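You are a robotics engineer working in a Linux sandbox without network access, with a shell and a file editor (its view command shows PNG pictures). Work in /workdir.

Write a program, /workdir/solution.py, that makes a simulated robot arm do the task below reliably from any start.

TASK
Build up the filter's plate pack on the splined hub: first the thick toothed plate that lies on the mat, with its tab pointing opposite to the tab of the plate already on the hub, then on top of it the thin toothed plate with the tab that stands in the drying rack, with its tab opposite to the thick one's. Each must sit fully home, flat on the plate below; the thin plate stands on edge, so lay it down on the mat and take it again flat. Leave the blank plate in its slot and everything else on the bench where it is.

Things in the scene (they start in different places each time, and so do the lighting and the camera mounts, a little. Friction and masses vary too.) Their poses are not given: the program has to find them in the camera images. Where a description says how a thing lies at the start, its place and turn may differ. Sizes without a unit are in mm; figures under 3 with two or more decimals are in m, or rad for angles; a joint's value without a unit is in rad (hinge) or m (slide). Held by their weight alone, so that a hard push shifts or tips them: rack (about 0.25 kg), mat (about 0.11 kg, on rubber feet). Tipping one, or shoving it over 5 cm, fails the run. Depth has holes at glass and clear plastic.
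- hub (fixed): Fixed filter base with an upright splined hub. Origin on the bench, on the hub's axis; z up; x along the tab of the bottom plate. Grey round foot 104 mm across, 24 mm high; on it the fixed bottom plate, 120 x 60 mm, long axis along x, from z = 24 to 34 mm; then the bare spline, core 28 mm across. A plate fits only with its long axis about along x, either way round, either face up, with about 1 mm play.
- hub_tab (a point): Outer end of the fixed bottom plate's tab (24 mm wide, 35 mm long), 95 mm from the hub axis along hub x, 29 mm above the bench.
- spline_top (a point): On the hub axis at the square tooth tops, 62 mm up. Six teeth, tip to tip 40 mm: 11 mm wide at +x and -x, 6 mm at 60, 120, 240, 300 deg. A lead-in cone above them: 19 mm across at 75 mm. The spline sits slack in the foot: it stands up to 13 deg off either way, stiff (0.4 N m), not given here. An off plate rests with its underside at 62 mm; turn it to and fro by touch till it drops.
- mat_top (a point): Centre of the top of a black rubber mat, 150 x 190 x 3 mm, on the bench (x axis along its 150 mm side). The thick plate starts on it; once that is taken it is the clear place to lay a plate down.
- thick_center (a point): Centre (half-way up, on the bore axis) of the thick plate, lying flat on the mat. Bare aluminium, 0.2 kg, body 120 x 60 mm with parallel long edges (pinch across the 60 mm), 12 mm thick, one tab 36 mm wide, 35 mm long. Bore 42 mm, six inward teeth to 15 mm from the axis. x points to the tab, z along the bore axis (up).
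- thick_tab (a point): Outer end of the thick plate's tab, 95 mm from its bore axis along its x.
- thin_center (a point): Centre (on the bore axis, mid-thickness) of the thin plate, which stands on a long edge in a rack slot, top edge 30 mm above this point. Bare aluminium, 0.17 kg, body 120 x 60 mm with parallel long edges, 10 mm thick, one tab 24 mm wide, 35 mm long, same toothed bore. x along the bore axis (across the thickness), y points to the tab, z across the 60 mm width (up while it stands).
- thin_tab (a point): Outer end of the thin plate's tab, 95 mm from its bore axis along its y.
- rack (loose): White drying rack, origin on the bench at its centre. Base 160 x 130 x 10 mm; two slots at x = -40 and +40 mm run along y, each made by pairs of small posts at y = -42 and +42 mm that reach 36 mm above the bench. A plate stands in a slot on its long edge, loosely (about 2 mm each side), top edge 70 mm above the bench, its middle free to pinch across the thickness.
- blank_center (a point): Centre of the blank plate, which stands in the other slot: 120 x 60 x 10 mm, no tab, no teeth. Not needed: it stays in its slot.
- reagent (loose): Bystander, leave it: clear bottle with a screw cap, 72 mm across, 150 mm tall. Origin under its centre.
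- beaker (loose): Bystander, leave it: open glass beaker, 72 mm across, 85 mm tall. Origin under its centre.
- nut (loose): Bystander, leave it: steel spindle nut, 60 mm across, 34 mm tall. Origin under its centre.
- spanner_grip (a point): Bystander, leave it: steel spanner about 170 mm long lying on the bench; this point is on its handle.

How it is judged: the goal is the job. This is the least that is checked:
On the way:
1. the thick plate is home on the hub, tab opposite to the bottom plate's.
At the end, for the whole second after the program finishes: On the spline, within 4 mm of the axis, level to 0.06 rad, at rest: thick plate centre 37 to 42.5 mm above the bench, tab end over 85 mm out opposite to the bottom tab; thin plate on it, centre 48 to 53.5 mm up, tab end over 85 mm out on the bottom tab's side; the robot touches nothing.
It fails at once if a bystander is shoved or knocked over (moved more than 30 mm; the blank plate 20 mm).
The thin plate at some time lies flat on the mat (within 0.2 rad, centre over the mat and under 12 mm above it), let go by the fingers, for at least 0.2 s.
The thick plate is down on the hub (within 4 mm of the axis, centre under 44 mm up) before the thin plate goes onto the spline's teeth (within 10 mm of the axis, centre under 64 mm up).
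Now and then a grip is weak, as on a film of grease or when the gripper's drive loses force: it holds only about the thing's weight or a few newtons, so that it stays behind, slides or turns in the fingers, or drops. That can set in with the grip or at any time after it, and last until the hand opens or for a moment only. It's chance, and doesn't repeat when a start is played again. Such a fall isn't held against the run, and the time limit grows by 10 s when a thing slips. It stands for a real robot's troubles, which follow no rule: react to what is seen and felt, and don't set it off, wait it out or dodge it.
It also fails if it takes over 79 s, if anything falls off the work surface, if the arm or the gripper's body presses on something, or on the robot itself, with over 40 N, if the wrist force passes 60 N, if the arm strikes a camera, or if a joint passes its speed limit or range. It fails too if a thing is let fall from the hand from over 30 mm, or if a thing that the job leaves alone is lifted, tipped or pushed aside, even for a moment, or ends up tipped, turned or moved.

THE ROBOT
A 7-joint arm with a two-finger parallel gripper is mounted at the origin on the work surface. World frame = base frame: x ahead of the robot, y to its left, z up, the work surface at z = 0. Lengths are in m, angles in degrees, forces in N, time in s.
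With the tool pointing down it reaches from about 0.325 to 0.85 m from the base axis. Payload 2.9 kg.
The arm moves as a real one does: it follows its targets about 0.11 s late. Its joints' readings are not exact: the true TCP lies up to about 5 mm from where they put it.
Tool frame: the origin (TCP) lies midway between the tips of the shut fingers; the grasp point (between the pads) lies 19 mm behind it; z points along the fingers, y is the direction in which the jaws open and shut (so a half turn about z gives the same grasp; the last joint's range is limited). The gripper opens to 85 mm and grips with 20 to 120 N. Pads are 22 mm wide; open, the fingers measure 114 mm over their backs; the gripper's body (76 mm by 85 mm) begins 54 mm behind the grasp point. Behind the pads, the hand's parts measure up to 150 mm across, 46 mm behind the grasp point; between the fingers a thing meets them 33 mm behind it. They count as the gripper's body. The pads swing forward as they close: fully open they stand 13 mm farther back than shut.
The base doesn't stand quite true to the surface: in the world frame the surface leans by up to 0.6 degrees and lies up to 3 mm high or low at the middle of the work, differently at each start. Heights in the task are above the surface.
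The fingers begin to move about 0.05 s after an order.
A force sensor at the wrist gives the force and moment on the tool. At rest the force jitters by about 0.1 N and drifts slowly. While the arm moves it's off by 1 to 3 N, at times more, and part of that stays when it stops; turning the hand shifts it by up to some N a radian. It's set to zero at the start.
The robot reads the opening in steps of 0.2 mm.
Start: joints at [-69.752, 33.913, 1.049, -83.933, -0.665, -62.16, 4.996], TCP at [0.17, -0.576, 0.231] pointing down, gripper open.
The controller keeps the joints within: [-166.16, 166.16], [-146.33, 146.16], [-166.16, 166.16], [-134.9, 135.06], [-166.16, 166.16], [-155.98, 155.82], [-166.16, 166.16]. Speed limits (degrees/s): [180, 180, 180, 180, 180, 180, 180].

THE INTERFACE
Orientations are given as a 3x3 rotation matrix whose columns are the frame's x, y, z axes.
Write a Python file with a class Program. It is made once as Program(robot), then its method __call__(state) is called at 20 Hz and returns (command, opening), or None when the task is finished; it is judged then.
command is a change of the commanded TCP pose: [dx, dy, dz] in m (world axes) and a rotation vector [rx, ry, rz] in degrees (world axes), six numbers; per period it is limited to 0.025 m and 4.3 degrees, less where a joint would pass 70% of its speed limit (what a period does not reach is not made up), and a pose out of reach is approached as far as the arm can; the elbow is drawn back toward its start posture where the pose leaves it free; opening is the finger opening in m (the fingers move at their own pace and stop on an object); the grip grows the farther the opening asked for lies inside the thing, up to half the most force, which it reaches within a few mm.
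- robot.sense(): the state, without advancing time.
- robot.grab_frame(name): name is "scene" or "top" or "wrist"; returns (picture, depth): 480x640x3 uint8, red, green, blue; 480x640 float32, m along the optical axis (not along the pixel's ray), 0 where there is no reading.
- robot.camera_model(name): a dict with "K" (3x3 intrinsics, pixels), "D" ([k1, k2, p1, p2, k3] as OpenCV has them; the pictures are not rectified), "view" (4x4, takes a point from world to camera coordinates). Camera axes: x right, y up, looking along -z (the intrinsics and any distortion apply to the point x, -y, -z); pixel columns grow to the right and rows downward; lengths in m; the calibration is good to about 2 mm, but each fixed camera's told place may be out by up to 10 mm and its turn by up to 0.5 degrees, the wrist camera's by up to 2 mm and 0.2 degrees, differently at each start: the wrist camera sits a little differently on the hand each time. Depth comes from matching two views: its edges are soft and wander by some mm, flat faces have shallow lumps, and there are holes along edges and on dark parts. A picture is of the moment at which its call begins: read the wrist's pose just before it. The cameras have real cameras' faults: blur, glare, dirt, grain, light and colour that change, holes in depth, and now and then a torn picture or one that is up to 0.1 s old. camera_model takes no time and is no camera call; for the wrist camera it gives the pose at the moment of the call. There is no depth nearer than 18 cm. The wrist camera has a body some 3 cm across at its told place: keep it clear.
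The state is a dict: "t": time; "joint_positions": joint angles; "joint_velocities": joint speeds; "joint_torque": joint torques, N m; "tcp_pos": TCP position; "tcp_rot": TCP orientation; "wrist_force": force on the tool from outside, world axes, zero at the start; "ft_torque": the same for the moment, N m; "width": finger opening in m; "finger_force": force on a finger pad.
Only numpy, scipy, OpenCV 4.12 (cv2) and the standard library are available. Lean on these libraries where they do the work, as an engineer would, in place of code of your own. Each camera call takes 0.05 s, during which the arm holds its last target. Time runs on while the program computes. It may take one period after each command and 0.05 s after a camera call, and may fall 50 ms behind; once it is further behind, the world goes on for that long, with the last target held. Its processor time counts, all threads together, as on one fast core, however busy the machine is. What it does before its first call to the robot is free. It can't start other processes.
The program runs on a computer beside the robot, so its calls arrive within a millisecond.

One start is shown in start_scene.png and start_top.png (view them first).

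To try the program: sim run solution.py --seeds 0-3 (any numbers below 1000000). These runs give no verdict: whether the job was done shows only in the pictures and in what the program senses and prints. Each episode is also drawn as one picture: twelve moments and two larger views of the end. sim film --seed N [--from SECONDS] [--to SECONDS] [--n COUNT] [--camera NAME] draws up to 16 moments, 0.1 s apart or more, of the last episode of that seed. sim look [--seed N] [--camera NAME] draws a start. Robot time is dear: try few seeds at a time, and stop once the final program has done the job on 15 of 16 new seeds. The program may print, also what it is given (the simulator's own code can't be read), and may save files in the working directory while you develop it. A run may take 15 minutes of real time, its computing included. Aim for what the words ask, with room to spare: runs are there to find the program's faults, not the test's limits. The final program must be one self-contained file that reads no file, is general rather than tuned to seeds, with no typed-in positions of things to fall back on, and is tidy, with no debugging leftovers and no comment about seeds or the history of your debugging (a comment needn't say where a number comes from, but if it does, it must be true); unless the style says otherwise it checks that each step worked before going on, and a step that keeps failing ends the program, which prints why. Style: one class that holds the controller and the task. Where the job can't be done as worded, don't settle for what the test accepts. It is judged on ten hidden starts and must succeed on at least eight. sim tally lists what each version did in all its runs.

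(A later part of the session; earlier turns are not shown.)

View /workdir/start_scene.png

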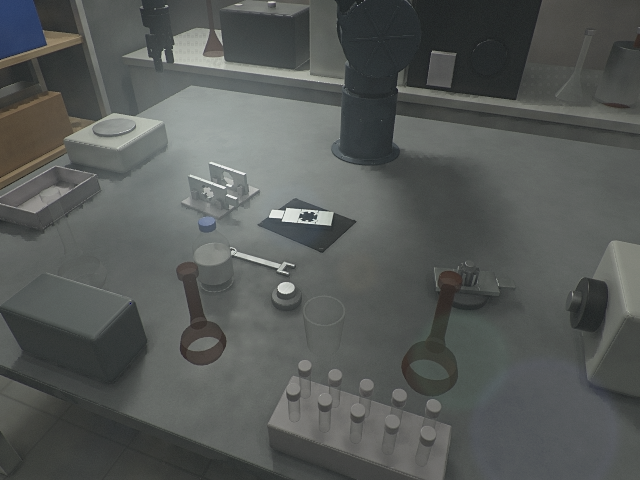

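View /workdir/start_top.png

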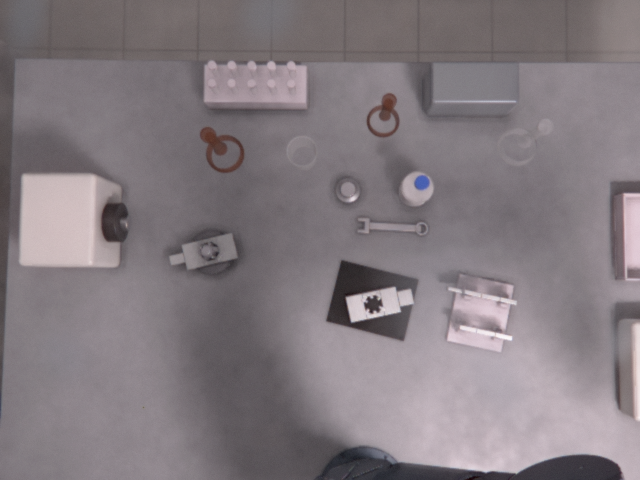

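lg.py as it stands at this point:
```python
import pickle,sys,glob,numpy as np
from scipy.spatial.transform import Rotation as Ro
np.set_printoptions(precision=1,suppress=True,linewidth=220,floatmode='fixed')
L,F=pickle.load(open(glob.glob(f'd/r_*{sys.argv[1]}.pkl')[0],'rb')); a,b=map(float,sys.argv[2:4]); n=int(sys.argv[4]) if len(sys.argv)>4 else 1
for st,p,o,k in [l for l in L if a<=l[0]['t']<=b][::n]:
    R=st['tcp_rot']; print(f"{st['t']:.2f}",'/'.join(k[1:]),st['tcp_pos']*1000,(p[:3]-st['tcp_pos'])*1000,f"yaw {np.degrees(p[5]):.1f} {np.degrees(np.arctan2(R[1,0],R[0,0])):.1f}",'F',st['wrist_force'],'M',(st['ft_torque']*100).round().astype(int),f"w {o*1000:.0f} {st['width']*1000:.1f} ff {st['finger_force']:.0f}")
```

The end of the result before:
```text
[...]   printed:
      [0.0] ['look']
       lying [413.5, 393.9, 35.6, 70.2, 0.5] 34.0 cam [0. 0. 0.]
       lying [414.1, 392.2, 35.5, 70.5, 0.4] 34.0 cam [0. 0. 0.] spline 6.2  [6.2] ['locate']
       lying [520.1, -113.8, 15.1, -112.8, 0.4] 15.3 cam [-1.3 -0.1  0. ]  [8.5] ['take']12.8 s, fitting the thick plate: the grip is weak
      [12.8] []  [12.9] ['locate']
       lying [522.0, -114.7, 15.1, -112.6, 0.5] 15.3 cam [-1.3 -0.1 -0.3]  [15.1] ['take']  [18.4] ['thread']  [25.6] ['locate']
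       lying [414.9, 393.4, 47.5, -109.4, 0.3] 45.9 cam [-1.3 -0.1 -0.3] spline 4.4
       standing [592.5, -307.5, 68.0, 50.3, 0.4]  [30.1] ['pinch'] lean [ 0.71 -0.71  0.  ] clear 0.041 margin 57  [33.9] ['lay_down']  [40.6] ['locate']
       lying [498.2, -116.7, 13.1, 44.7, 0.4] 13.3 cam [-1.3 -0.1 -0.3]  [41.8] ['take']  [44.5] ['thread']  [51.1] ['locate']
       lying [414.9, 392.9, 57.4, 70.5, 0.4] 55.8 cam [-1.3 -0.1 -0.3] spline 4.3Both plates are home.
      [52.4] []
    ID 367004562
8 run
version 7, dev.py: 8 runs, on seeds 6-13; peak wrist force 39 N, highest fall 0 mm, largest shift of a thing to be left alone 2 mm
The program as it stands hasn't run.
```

```bash
cd /workdir; python3 lg.py 747378 7.9 9.5 1; echo; python3 lg.py 367410 39.9 44 3; echo;python3 lg.py 463553 25 27.5 2; python3 lg.py 004562 12.2 13.2 1; sim film --seed 8 --from 8.2 --to 9.4 --n 6 --camera wrist
```

```bash
cd /workdir; cat > rk.py <<'E'
import pickle,glob,os,sys,numpy as np
np.set_printoptions(precision=1,suppress=True,linewidth=200,floatmode='fixed')
for f in sorted(glob.glob('d/r_*.pkl'),key=os.path.getmtime)[-int(sys.argv[1]):]:
    L,_=pickle.load(open(f,'rb')); I=[i for i,l in enumerate(L) if 'pinch' in l[3] and 'close_on' in l[3]]
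    if not I: continue
    F0=L[I[0]][0]['wrist_force']; p0=L[I[0]][0]['tcp_pos']; R=L[I[0]][0]['tcp_rot']; print(f)
    S=L[I[0]+6:I[-1]+14:2]
    for n,v in (('dx',[(l[0]['tcp_pos']-p0)@R[:,0]*1000 for l in S]),('dy',[(l[0]['tcp_pos']-p0)@R[:,1]*1000 for l in S]),('dz',[(l[0]['tcp_pos']-p0)[2]*1000 for l in S]),('Fy',[(l[0]['wrist_force']-F0)@R[:,1] for l in S]),('Fz',[(l[0]['wrist_force']-F0)[2] for l in S])): print('  ',n,np.array(v))
E
python3 rk.py 8
```

```text
7.91 take/move [520.7   8.0  15.6] [ 0.8 -0.0 -1.1] yaw -130.3 -130.2 F [-0.2  0.5 -0.4] M [1 1 2] w 76 75.9 ff 0
7.96 take/move [521.3   7.7  15.6] [ 0.3  0.2 -3.1] yaw -130.3 -130.2 F [0.0 0.5 0.7] M [ 1 -2  2] w 76 75.9 ff 0
8.01 take/move [521.3   7.6  14.7] [ 0.3  0.3 -4.6] yaw -130.3 -130.2 F [-0.0  0.6  0.6] M [ 0 -2  2] w 76 75.9 ff 0
8.06 take/move [521.2   7.8  13.6] [ 0.3  0.1 -6.2] yaw -130.3 -130.2 F [-0.4  0.4 -0.1] M [-1  1  1] w 76 75.9 ff 0
8.11 take/move [521.9   8.1  12.9] [-0.4 -0.2 -8.1] yaw -130.3 -130.2 F [-0.5  0.7  0.5] M [-1 -1  1] w 76 75.9 ff 0
8.16 take/move [522.8   8.3  11.9] [-1.3 -0.4 -9.6] yaw -130.3 -130.2 F [-0.1  0.3  0.4] M [1 0 0] w 76 75.9 ff 0
8.21 take/move [523.4   8.3  10.0] [ -1.9  -0.4 -10.0] yaw -130.3 -130.2 F [-0.1  0.1  0.7] M [ 0 -3  1] w 76 75.9 ff 0
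8.26 take/move [523.2   8.3   7.2] [-1.7 -0.4 -8.8] yaw -130.3 -130.2 F [ 0.1  0.5 -0.1] M [ 0 -2  1] w 76 75.9 ff 0
8.31 take/move [522.6   8.2   4.0] [-1.1 -0.3 -6.6] yaw -130.3 -130.2 F [0.1 0.5 0.4] M [ 1 -1  1] w 76 75.9 ff 0
8.36 take/move [521.9   8.1   1.0] [-0.4 -0.2 -3.7] yaw -130.3 -130.3 F [-0.1  0.9 -0.2] M [ 0 -1  1] w 76 75.9 ff 0
8.41 take/touch_down/rest_force [521.2   8.0  -1.4] [ 0.3 -0.1 -1.3] yaw -130.3 -130.3 F [ 0.0  0.6 -0.5] M [ 0 -1  1] w 76 75.9 ff 0
8.46 take/touch_down/rest_force [520.8   7.9  -2.9] [0.7 0.1 0.2] yaw -130.3 -130.3 F [-0.0  0.8 -0.4] M [0 0 1] w 76 75.9 ff 0
8.51 take/touch_down/rest_force [520.7   7.8  -3.4] [0.8 0.1 0.7] yaw -130.3 -130.3 F [-0.4  0.8 -0.0] M [0 0 1] w 76 75.9 ff 0
8.56 take/touch_down [520.9   7.7  -3.5] [0.6 0.3 0.3] yaw -130.3 -130.3 F [-0.2  0.6  0.5] M [ 0 -3  2] w 76 75.9 ff 0
8.61 take/touch_down [520.6   7.6  -4.0] [0.9 0.4 0.4] yaw -130.3 -130.3 F [0.1 0.6 0.5] M [-1 -3  1] w 76 75.9 ff 0
8.66 take/touch_down [520.2   7.6  -4.6] [1.3 0.4 0.6] yaw -130.3 -130.3 F [-0.3  0.7  0.1] M [0 1 1] w 76 75.9 ff 0
8.71 take/touch_down [520.1   7.6  -5.0] [1.4 0.3 0.5] yaw -130.3 -130.3 F [0.0 0.6 0.2] M [ 1 -2  1] w 76 75.9 ff 0
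8.76 take/touch_down [520.1   7.6  -5.5] [1.4 0.3 0.5] yaw -130.3 -130.3 F [-0.0  1.0  0.2] M [ 1 -2  2] w 76 75.9 ff 0
8.81 take/touch_down [520.0   7.6  -6.0] [1.5 0.3 0.6] yaw -130.3 -130.3 F [0.0 0.9 0.1] M [ 1 -1  1] w 76 75.9 ff 0
8.86 take/touch_down [520.0   7.6  -6.4] [1.5 0.3 0.6] yaw -130.3 -130.3 F [-0.0  0.9  0.3] M [0 0 1] w 76 75.9 ff 0
8.91 take/touch_down [520.0   7.6  -6.9] [1.5 0.3 0.6] yaw -130.3 -130.3 F [0.1 0.8 0.1] M [ 2 -2  0] w 76 75.9 ff 0
8.96 take/touch_down [520.1   7.6  -7.2] [1.4 0.4 0.0] yaw -130.3 -130.3 F [-1.2  1.8  7.7] M [6 3 1] w 76 75.9 ff 4
9.01 take/move [520.1   7.5  -7.3] [1.4 0.4 1.2] yaw -130.3 -130.3 F [-2.3  2.4 10.7] M [10 14  0] w 76 75.9 ff 5
9.06 take/move [520.2   7.5  -7.5] [1.3 0.5 4.3] yaw -130.3 -130.3 F [-4.2  4.0 21.0] M [22 35 -1] w 76 75.9 ff 11
9.11 take/move [520.2   7.5  -7.5] [1.3 0.5 1.4] yaw -130.3 -130.3 F [-4.4  4.9 24.5] M [42 39 -1] w 76 75.9 ff 12
9.16 take/move [520.1   7.5  -7.4] [ 1.3  0.4 -1.6] yaw -130.3 -130.3 F [-2.8  3.4 14.6] M [21 17  1] w 76 75.9 ff 7
9.21 take/move [520.0   7.6  -7.2] [ 1.4  0.4 -4.7] yaw -130.3 -130.2 F [-1.0  1.3  5.1] M [1 3 1] w 76 75.9 ff 2
9.26  [520.2   7.5  -7.5] [ 1.3  0.4 -4.4] yaw -130.3 -130.3 F [-5.0  3.5 21.3] M [ 7 50 -2] w 76 75.9 ff 11
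9.31 locate/let_go [520.3   7.5  -7.6] [ 1.2  0.4 -4.3] yaw -130.3 -130.3 F [-10.2   4.2  31.4] M [ 31 159   0] w 81 75.9 ff 16
9.36 locate/let_go [520.3   7.5  -7.7] [ 1.1  0.5 -4.1] yaw -130.3 -130.3 F [-13.1   6.2  45.2] M [ 68 221   1] w 85 75.9 ff 23
9.41 locate/let_go/wait [521.4   7.6  -9.2] [ 0.1  0.3 -2.7] yaw -130.3 -130.3 F [-4.9  1.8 29.4] M [-15  76  -8] w 85 80.5 ff 16
9.46 locate/let_go/wait [522.0   7.8 -10.2] [-0.5  0.1 -1.7] yaw -130.3 -130.3 F [-1.8  1.2 -0.4] M [ 3 10  2] w 85 84.7 ff 0

39.90 thread/travel/move [ 627.9 -239.2  178.0] [  3.6  -4.7 -42.6] yaw -105.1 -104.8 F [-1.7 -0.1 -2.2] M [-1 20  1] w 48 58.1 ff 64
40.05 thread/travel/move [ 633.8 -240.8  144.3] [ -2.4  -3.1 -42.9] yaw -105.1 -104.9 F [ 1.0  0.0 -1.2] M [-2 -4  0] w 48 58.1 ff 64
40.20 thread/travel/move [ 632.8 -240.4  109.1] [ -1.3  -3.5 -27.9] yaw -105.1 -104.9 F [-0.2 -0.3 -1.1] M [-2 -2 -1] w 48 58.8 ff 45
40.35 thread/settle/wait [ 632.2 -240.7   85.7] [-0.7 -3.2 -6.0] yaw -105.1 -104.9 F [-0.0 -0.3 -2.9] M [-1 -2  1] w 48 58.8 ff 45
40.50 thread/settle [ 631.9 -242.8   81.4] [-0.4 -1.1 -1.7] yaw -105.1 -105.0 F [ 0.1 -0.4 -1.1] M [-1 -1  0] w 48 58.8 ff 45
40.65 thread/rest_force [ 630.9 -243.6   79.0] [ 0.6 -0.4  0.7] yaw -105.1 -105.1 F [ 0.0  0.1 -1.9] M [ 1  1 -1] w 48 58.8 ff 45
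40.80 thread [ 630.3 -243.7   77.4] [ 1.1 -0.3 -0.2] yaw -105.1 -105.1 F [ 0.1 -0.1 -1.9] M [-1  0  0] w 48 58.8 ff 45
40.95 thread [ 630.7 -243.9   75.8] [ 0.7 -0.1 -2.3] yaw -105.1 -105.1 F [ 0.1 -0.3 -1.5] M [-2 -1  0] w 48 58.8 ff 45
41.10 thread [ 631.5 -244.0   74.0] [-0.1  0.1 -4.3] yaw -105.1 -105.1 F [-0.1 -0.1 -1.8] M [-1  1  0] w 48 58.8 ff 45
41.25 thread [ 632.4 -244.3   72.4] [-1.0  0.4 -5.8] yaw -105.1 -105.1 F [ 0.2 -0.3 -1.7] M [ 0 -1  2] w 48 58.8 ff 45
41.40 thread [ 633.1 -244.5   71.0] [-1.7  0.6 -6.7] yaw -105.1 -105.1 F [-0.0 -0.2 -1.2] M [-1  1  2] w 48 58.8 ff 45
41.55 thread [ 632.1 -244.2   66.4] [-0.8  0.2 -4.1] yaw -105.1 -105.1 F [ 0.1 -0.1 -1.8] M [-1  1  0] w 48 58.8 ff 45
41.70 thread [ 631.3 -243.9   62.6] [ 0.0 -0.0 -1.8] yaw -105.1 -105.1 F [ 0.2 -0.1 -1.6] M [-1 -1  0] w 48 58.8 ff 45
41.85 thread [ 631.3 -244.0   61.0] [-0.0  0.1 -1.7] yaw -105.1 -105.1 F [ 0.3  0.0 -1.6] M [ 0 -1 -1] w 48 58.8 ff 45
42.00 thread [ 631.3 -244.0   59.5] [-0.1  0.1 -1.7] yaw -105.1 -105.1 F [-0.1 -0.1 -1.7] M [-1 -1  0] w 48 58.8 ff 45
42.15 thread [ 631.3 -243.9   57.9] [ 0.0  0.0 -1.6] yaw -105.1 -105.1 F [-0.1  0.1 -1.6] M [ 0 -1  1] w 48 58.8 ff 45
42.30 thread [ 631.2 -243.9   56.3] [ 0.1  0.0 -1.6] yaw -105.1 -105.1 F [ 0.0  0.1 -1.6] M [-2 -1  0] w 48 58.8 ff 45
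42.45 thread [ 631.2 -243.9   54.8] [ 0.0  0.0 -2.3] yaw -105.1 -105.1 F [-0.0 -0.1 -1.5] M [-1 -2 -1] w 48 58.8 ff 45
42.60 thread [ 631.3 -243.9   52.6] [-0.3  0.1 -3.5] yaw -102.7 -105.0 F [ 0.1 -0.1 -1.6] M [-2 -1  0] w 48 58.8 ff 45
42.75 thread [ 630.9 -243.7   49.0] [-0.3 -0.0 -2.4] yaw -99.1 -102.8 F [ 0.6  0.7 -1.3] M [ 7 -7 -2] w 48 58.8 ff 45
42.90 thread [ 631.0 -243.1   45.4] [-0.2 -0.7  1.1] yaw -98.7 -99.4 F [ 2.6  0.3 -0.5] M [  5 -57 -10] w 48 58.8 ff 45
43.05 thread [ 630.9 -243.3   44.6] [ 0.4 -0.5  1.4] yaw -100.5 -98.8 F [ 3.7 -1.3 -1.6] M [-31 -75  -9] w 48 58.8 ff 44
43.20 thread [ 630.7 -243.5   44.6] [ 0.9 -0.2  0.1] yaw -100.5 -100.0 F [ 4.4  1.6 -1.9] M [ 27 -93  -6] w 48 58.8 ff 44
43.35 thread [ 630.4 -244.2   44.8] [ 1.7  0.7 -1.0] yaw -100.5 -100.5 F [ 5.7  0.8 -1.5] M [  19 -114   -8] w 48 58.8 ff 44
43.50 thread [ 630.4 -244.1   44.2] [ 2.3  0.7 -1.3] yaw -100.5 -100.6 F [ 6.5  0.3 -0.4] M [   7 -132   -8] w 48 58.8 ff 44
43.65 thread [ 630.2 -244.1   43.0] [ 3.3  0.7 -1.1] yaw -100.5 -100.7 F [ 8.0 -0.4  0.0] M [ -12 -170   -8] w 48 58.8 ff 44
43.80 thread/let_go [ 630.3 -244.5   42.6] [3.4 1.0 0.7] yaw -100.5 -100.8 F [3.5 0.6 4.3] M [  7 -73  -6] w 53 58.8 ff 45
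43.95 thread/let_go [ 630.6 -244.8   42.6] [3.1 1.3 0.7] yaw -100.5 -100.8 F [0.0 0.4 2.2] M [12  9  0] w 68 58.1 ff 62

25.01 pinch/move [ 518.4 -249.3   37.5] [ 1.0 -0.4  6.3] yaw 110.3 110.3 F [-0.0 -0.4  0.4] M [-1 -1  2] w 32 32.1 ff 0
25.11 pinch/wait [ 517.9 -249.0   37.4] [ 1.4 -0.6  6.4] yaw 110.3 110.3 F [-0.5 -0.5 -0.1] M [-2  1  1] w 32 32.1 ff 0
25.21 pinch/wait [ 517.7 -248.9   39.0] [ 1.7 -0.7  4.8] yaw 110.3 110.3 F [-0.2 -0.2 -0.1] M [-2  0  0] w 32 32.1 ff 0
25.31 pinch/settle/wait [ 516.8 -248.7   40.7] [ 2.5 -1.0  3.1] yaw 110.3 110.3 F [-0.4 -0.2  0.3] M [0 1 1] w 32 32.1 ff 0
25.41 pinch/settle [ 516.6 -248.6   41.8] [ 2.7 -1.0  2.0] yaw 110.3 110.3 F [-0.2 -0.4  0.4] M [-1  2  1] w 32 32.1 ff 0
25.51 pinch/settle [ 517.5 -248.9   42.6] [ 1.8 -0.7  1.2] yaw 110.3 110.3 F [-0.3 -0.2  0.3] M [-1  1  1] w 32 32.1 ff 0
25.61 pinch/settle [ 518.6 -249.4   43.2] [ 0.7 -0.3  0.6] yaw 110.3 110.3 F [-0.3 -0.5  0.3] M [-1  1  1] w 32 32.1 ff 0
25.71 pinch/close_on [ 518.9 -249.5   43.6] [ 0.4 -0.2  0.2] yaw 110.3 110.3 F [-0.4 -0.4  0.1] M [0 1 0] w 24 32.1 ff 0
25.81 pinch/close_on [ 519.1 -249.6   43.9] [ 0.2 -0.1 -0.1] yaw 110.3 110.3 F [-0.6 -0.3 -0.1] M [-2  2  1] w 16 24.2 ff 0
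25.91 pinch/close_on [ 519.4 -249.7   44.2] [-0.0  0.0 -0.4] yaw 110.3 110.3 F [-0.5 -0.3 -0.1] M [-1  0  1] w 8 16.3 ff 0
26.01 pinch/close_on [ 519.5 -249.7   44.4] [-0.2  0.1 -0.7] yaw 110.3 110.3 F [-0.7 -0.2 -1.8] M [1 7 0] w 0 9.0 ff 46
26.11 pinch/close_on/wait [ 519.6 -249.7   44.5] [-0.3  0.0  2.3] yaw 110.3 110.3 F [-0.5 -0.2 -2.2] M [0 3 0] w 0 8.8 ff 60
26.21 pinch/close_on/wait [ 518.5 -249.2   44.8] [ 0.8 -0.4  2.0] yaw 110.3 110.3 F [-0.8 -0.2 -2.2] M [1 7 2] w 0 8.8 ff 60
26.31 pinch/close_on/wait [ 518.5 -249.3   45.6] [ 0.8 -0.4  1.2] yaw 110.3 110.3 F [-0.6 -0.2 -2.1] M [0 3 1] w 0 8.8 ff 60
26.41 pinch/move [ 519.1 -249.6   46.4] [ 0.2 -0.1  2.9] yaw 110.3 110.3 F [-0.6 -0.1 -1.9] M [1 2 0] w 0 8.8 ff 60
26.51 pinch/move [ 519.0 -249.5   47.1] [ 0.3 -0.2  8.7] yaw 110.3 110.3 F [-0.1 -0.4 -2.7] M [1 0 0] w 0 8.8 ff 60
26.61 pinch/move [ 518.0 -249.1   50.9] [ 1.2 -0.7 13.6] yaw 110.3 110.3 F [-0.6 -0.2 -2.3] M [1 4 0] w 0 8.8 ff 60
26.71 pinch/move [ 518.6 -249.5   59.0] [ 0.7 -0.3 14.6] yaw 110.3 110.3 F [-0.9 -0.2 -2.3] M [1 2 1] w 0 8.8 ff 60
26.81 pinch/move [ 519.3 -249.9   69.1] [-0.1  0.1 12.2] yaw 110.3 110.3 F [-1.2  0.3 -2.0] M [0 1 1] w 0 8.8 ff 60
26.91 pinch/move [ 519.8 -250.2   78.6] [-0.6  0.3  7.5] yaw 110.3 110.3 F [-0.3 -0.1 -1.7] M [1 3 1] w 0 8.8 ff 60
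27.01 lay_down/travel/move [ 520.0 -250.3   85.3] [-0.8  0.4  2.9] yaw 110.3 110.3 F [-0.3 -0.3 -1.7] M [1 3 0] w 0 8.8 ff 60
27.11 lay_down/travel/move [ 519.8 -250.1   88.0] [-0.6  0.3  9.1] yaw 110.3 110.3 F [-0.4 -0.4 -1.5] M [0 1 1] w 0 9.5 ff 28
27.21 lay_down/travel/move [ 517.9 -249.1   90.5] [ 1.3 -0.7 19.3] yaw 110.3 110.3 F [-0.6  0.4 -3.5] M [-1  5  0] w 0 8.4 ff 65
27.31 lay_down/travel/move [ 517.4 -249.1  100.5] [ 2.2  1.6 20.6] yaw 110.4 110.3 F [-0.4 -0.2 -3.3] M [2 4 2] w 0 8.4 ff 65
27.41 lay_down/travel/move [ 519.1 -249.8  115.2] [ 2.5 15.5 10.3] yaw 111.0 110.3 F [-0.2 -1.3 -1.6] M [-8  2  0] w 0 8.4 ff 65
12.21 take/close_on [ 516.6 -121.1   -0.8] [ 0.3 -0.1 -0.5] yaw 67.2 67.2 F [ 0.7 -0.0  0.1] M [-1 -1  1] w 68 75.9 ff 0
12.26 take/close_on [ 516.7 -121.1   -0.8] [ 0.2 -0.0 -0.5] yaw 67.2 67.2 F [ 0.7 -0.0 -0.1] M [ 1 -2  2] w 64 72.3 ff 0
12.31 take/close_on [ 516.8 -121.1   -0.8] [ 0.1 -0.0 -0.5] yaw 67.2 67.2 F [0.6 0.1 0.2] M [-1  0  3] w 60 68.3 ff 0
12.36 take/close_on [ 516.8 -121.1   -0.9] [ 0.1 -0.0 -0.4] yaw 67.2 67.2 F [ 0.7  0.0 -0.0] M [ 0 -1  2] w 56 64.2 ff 0
12.41 take/close_on [ 516.8 -121.1   -1.0] [ 0.1 -0.1 -0.3] yaw 67.2 67.2 F [0.7 0.1 0.1] M [0 0 1] w 52 60.3 ff 0
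12.46 take/close_on [ 517.7 -121.3   -0.3] [-0.8  0.2 -1.0] yaw 67.2 67.2 F [ 5.0 -0.9 -1.5] M [-13 -56   2] w 48 58.3 ff 65
12.51 take/close_on [ 517.5 -121.3   -0.5] [-0.6  0.2  2.2] yaw 67.2 67.2 F [-0.9  2.6 15.8] M [66 61  2] w 48 58.3 ff 67
12.56 take/close_on/wait [ 517.5 -121.3   -0.4] [-0.6  0.1  2.1] yaw 67.2 67.2 F [0.4 0.3 4.5] M [11 22  3] w 48 58.3 ff 65
12.61 take/close_on/wait [ 517.6 -121.3   -0.5] [-0.7  0.2  2.1] yaw 67.2 67.2 F [ 0.6 -0.2 -1.1] M [-1  3  4] w 48 58.3 ff 65
12.66 take/close_on/wait [ 517.6 -121.3   -0.5] [-0.7  0.2  2.2] yaw 67.2 67.2 F [ 0.9 -0.1  2.3] M [0 0 2] w 48 58.3 ff 65
12.71 take/close_on/wait [ 517.2 -121.2   -0.6] [-0.3  0.1  2.3] yaw 67.2 67.2 F [ 0.7  0.0 -1.8] M [-1 -2  3] w 48 59.4 ff 18
12.76 take/close_on/wait [ 517.2 -121.2   -0.6] [-0.3  0.0  2.2] yaw 67.2 67.2 F [ 0.5  0.2 -0.8] M [4 6 3] w 48 59.9 ff 7
12.81  [ 517.2 -121.2   -0.4] [-0.3  0.1  2.1] yaw 67.2 67.2 F [ 0.5  0.1 -0.4] M [3 4 3] w 48 59.9 ff 6
12.86 locate/let_go [ 517.2 -121.2   -0.4] [-0.3  0.1  2.1] yaw 67.2 67.2 F [ 1.1 -0.0  0.1] M [ 4 -7  2] w 53 59.9 ff 5
12.91 locate/let_go [ 517.2 -121.3   -0.3] [-0.3  0.1  2.0] yaw 67.2 67.2 F [ 1.1 -0.2 -0.5] M [-2 -9  2] w 58 59.9 ff 5
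12.96 locate/let_go [ 518.4 -121.6    0.5] [-1.5  0.4  1.2] yaw 67.2 67.2 F [ 5.1 -0.6 -1.4] M [-12 -54   3] w 63 58.1 ff 65
13.01 locate/let_go [ 518.6 -121.6    0.1] [-1.7  0.4  1.5] yaw 67.2 67.2 F [ 3.2  1.5 15.6] M [ 49 -13   1] w 68 58.3 ff 65
13.06 locate/let_go [ 518.2 -121.5    0.1] [-1.3  0.3  1.6] yaw 67.2 67.2 F [ 0.2 -0.2  0.2] M [0 4 3] w 73 62.6 ff 0
13.11 locate/let_go [ 517.8 -121.4    0.3] [-0.9  0.2  1.3] yaw 67.2 67.2 F [ 1.0 -0.3  0.5] M [ 0 -3  3] w 74 67.6 ff 0
13.16 locate/let_go/wait [ 517.0 -121.2    0.3] [-0.1  0.1  1.3] yaw 67.2 67.2 F [ 0.5 -0.3  0.2] M [1 1 3] w 74 72.5 ff 0
picture: /workdir/pics/part_2_8.png
```

```text
d/r_315463553.pkl
   dx [-0.5 -0.5 -0.3  0.5 -0.1 -0.3  0.4  0.4 -0.3 -0.8 -1.0]
   dy [ 0.5  0.7  0.5 -0.5  0.1  0.4 -0.3 -0.4  0.2  0.7  1.0]
   dz [ 0.9  1.0  1.2  1.6  2.8  3.2  5.0 11.1 20.6 30.7 39.0]
   Fy [-0.1 -0.0  0.2 -0.1  0.3  0.3  0.2  0.3 -0.3  0.0 -0.1]
   Fz [-0.2  1.5 -2.2 -2.7 -1.8 -2.4 -3.2 -1.8 -2.5 -1.8 -2.0]
d/r_315367410.pkl
   dx [-0.2 -0.2 -0.3  0.0  0.0  0.0  0.1  0.1  0.0 -0.1 -0.2]
   dy [-0.6 -0.8 -0.5  0.5  0.4  0.4  0.7  0.7 -0.1 -0.9 -1.2]
   dz [ 0.8  1.0  1.1  1.5  1.7  1.9  4.0 10.6 20.3 30.4 38.6]
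   Fy [ 0.3  0.1  0.0  0.2  0.4  0.1 -0.4  0.4  0.3  0.0  0.0]
   Fz [-0.2  1.0 -2.1 -1.8 -1.9 -2.1 -3.1 -3.0 -1.9 -1.5 -1.5]
d/r_315582000.pkl
   dx [-0.1 -0.1 -0.3 -0.3 -0.1 -0.1 -0.4 -0.6 -0.6 -0.8 -1.0]
   dy [0.3 0.3 0.6 0.8 0.3 0.1 0.9 1.6 2.5 3.9 4.8]
   dz [ 0.4  0.6  0.7  3.1  4.0  4.0  5.3 11.1 20.0 29.3 37.0]
   Fy [ 0.1 -0.1 -0.3 -0.2  0.0 -0.1  0.1 -0.6 -0.8 -0.4  0.2]
   Fz [-0.2  1.8 -2.7 -1.5 -1.8 -2.1 -2.7 -3.1 -2.2 -1.6 -1.7]
d/r_315747378.pkl
   dx [-0.7 -0.7 -0.7 -0.4 -0.5 -0.6 -0.4 -0.3 -0.6 -1.0 -1.2]
   dy [-0.3 -0.5 -0.3  0.9  0.1 -0.1  0.9  1.0  0.1 -0.5 -0.7]
   dz [ 0.4  0.6  0.6  1.9  2.9  3.0  4.7 10.8 20.3 30.3 38.5]
   Fy [-0.1  0.3 -0.8  0.0 -0.1  0.0 -0.0 -0.1 -0.2 -0.3 -0.1]
   Fz [-0.1 10.7 -1.9 -1.8 -1.8 -1.9 -2.4 -2.3 -1.7 -1.4 -1.4]
d/r_358090693.pkl
   dx [-0.1 -0.1 -0.1 -0.1 -0.0 -0.1 -0.1 -0.1  0.1  0.1  0.0]
   dy [-1.0 -1.2 -0.8 -0.0 -0.3 -0.2  0.7  1.1  0.2 -1.0 -1.4]
   dz [ 1.2  1.5  1.8  2.1  2.5  2.7  3.5  9.4 19.5 30.2 38.7]
   Fy [ 0.2  0.1  0.2  0.1 -0.2  0.1 -0.5  0.5  0.6 -0.2  0.0]
   Fz [-0.0 -1.6 -1.6 -1.6 -1.5 -1.7 -2.7 -2.2 -0.9 -0.8 -1.4]
d/r_361108634.pkl
   dx [ 0.6  0.7  0.7  0.1  0.4  0.5 -0.3 -2.0 -1.6 -0.2  0.5]
   dy [ 0.7  0.7  0.7  0.2  0.5  0.6 -0.2 -1.8 -1.2  0.1  0.8]
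   dz [ 2.2  2.6  3.4  4.0  4.7  5.3  6.0  8.5 17.9 29.6 39.1]
   Fy [-0.1 -0.1  0.2  0.3  0.4  0.4 -0.1 -0.1 -0.3  0.2  0.3]
   Fz [-0.1 -2.7 -2.6 -2.6 -2.5 -2.5 -2.6 -3.7 -2.4 -2.0 -1.8]
d/r_362061293.pkl
   dx [0.3 0.3 0.4 0.8 0.3 0.5 1.0 1.1 1.1 1.4 0.8]
   dy [ 0.8  1.0  0.6 -0.4  0.3  0.5 -0.5 -0.5  0.4  1.2  1.5]
   dz [ 0.5  0.6  0.7  1.9  2.7  2.9  4.8 10.9 20.1 30.0 38.3]
   Fy [-0.1  0.1  0.1 -0.3 -0.0  0.2  0.2 -0.3 -0.3  0.2  0.4]
   Fz [ 0.1  4.9 -1.6 -1.4 -1.4 -1.9 -2.2 -2.0 -2.4 -1.5 -0.6]
d/r_367004562.pkl
   dx [-0.1 -0.1 -0.0 -0.2 -0.2 -0.1 -0.2 -0.6 -0.9 -1.2 -1.2]
   dy [-0.1 -0.1 -0.4 -0.8 -0.2 -0.1 -1.1 -1.8 -2.4 -3.2 -3.7]
   dz [ 0.6  0.7  0.8  3.1  4.2  4.1  5.2 11.1 20.0 29.4 37.1]
   Fy [ 0.2 -0.1  0.4 -0.2 -0.1  0.1 -0.3  0.2  0.4  0.2 -0.5]
   Fz [-0.1  2.8 -2.3 -1.9 -2.0 -2.3 -3.1 -2.6 -2.6 -1.8 -1.6]
```

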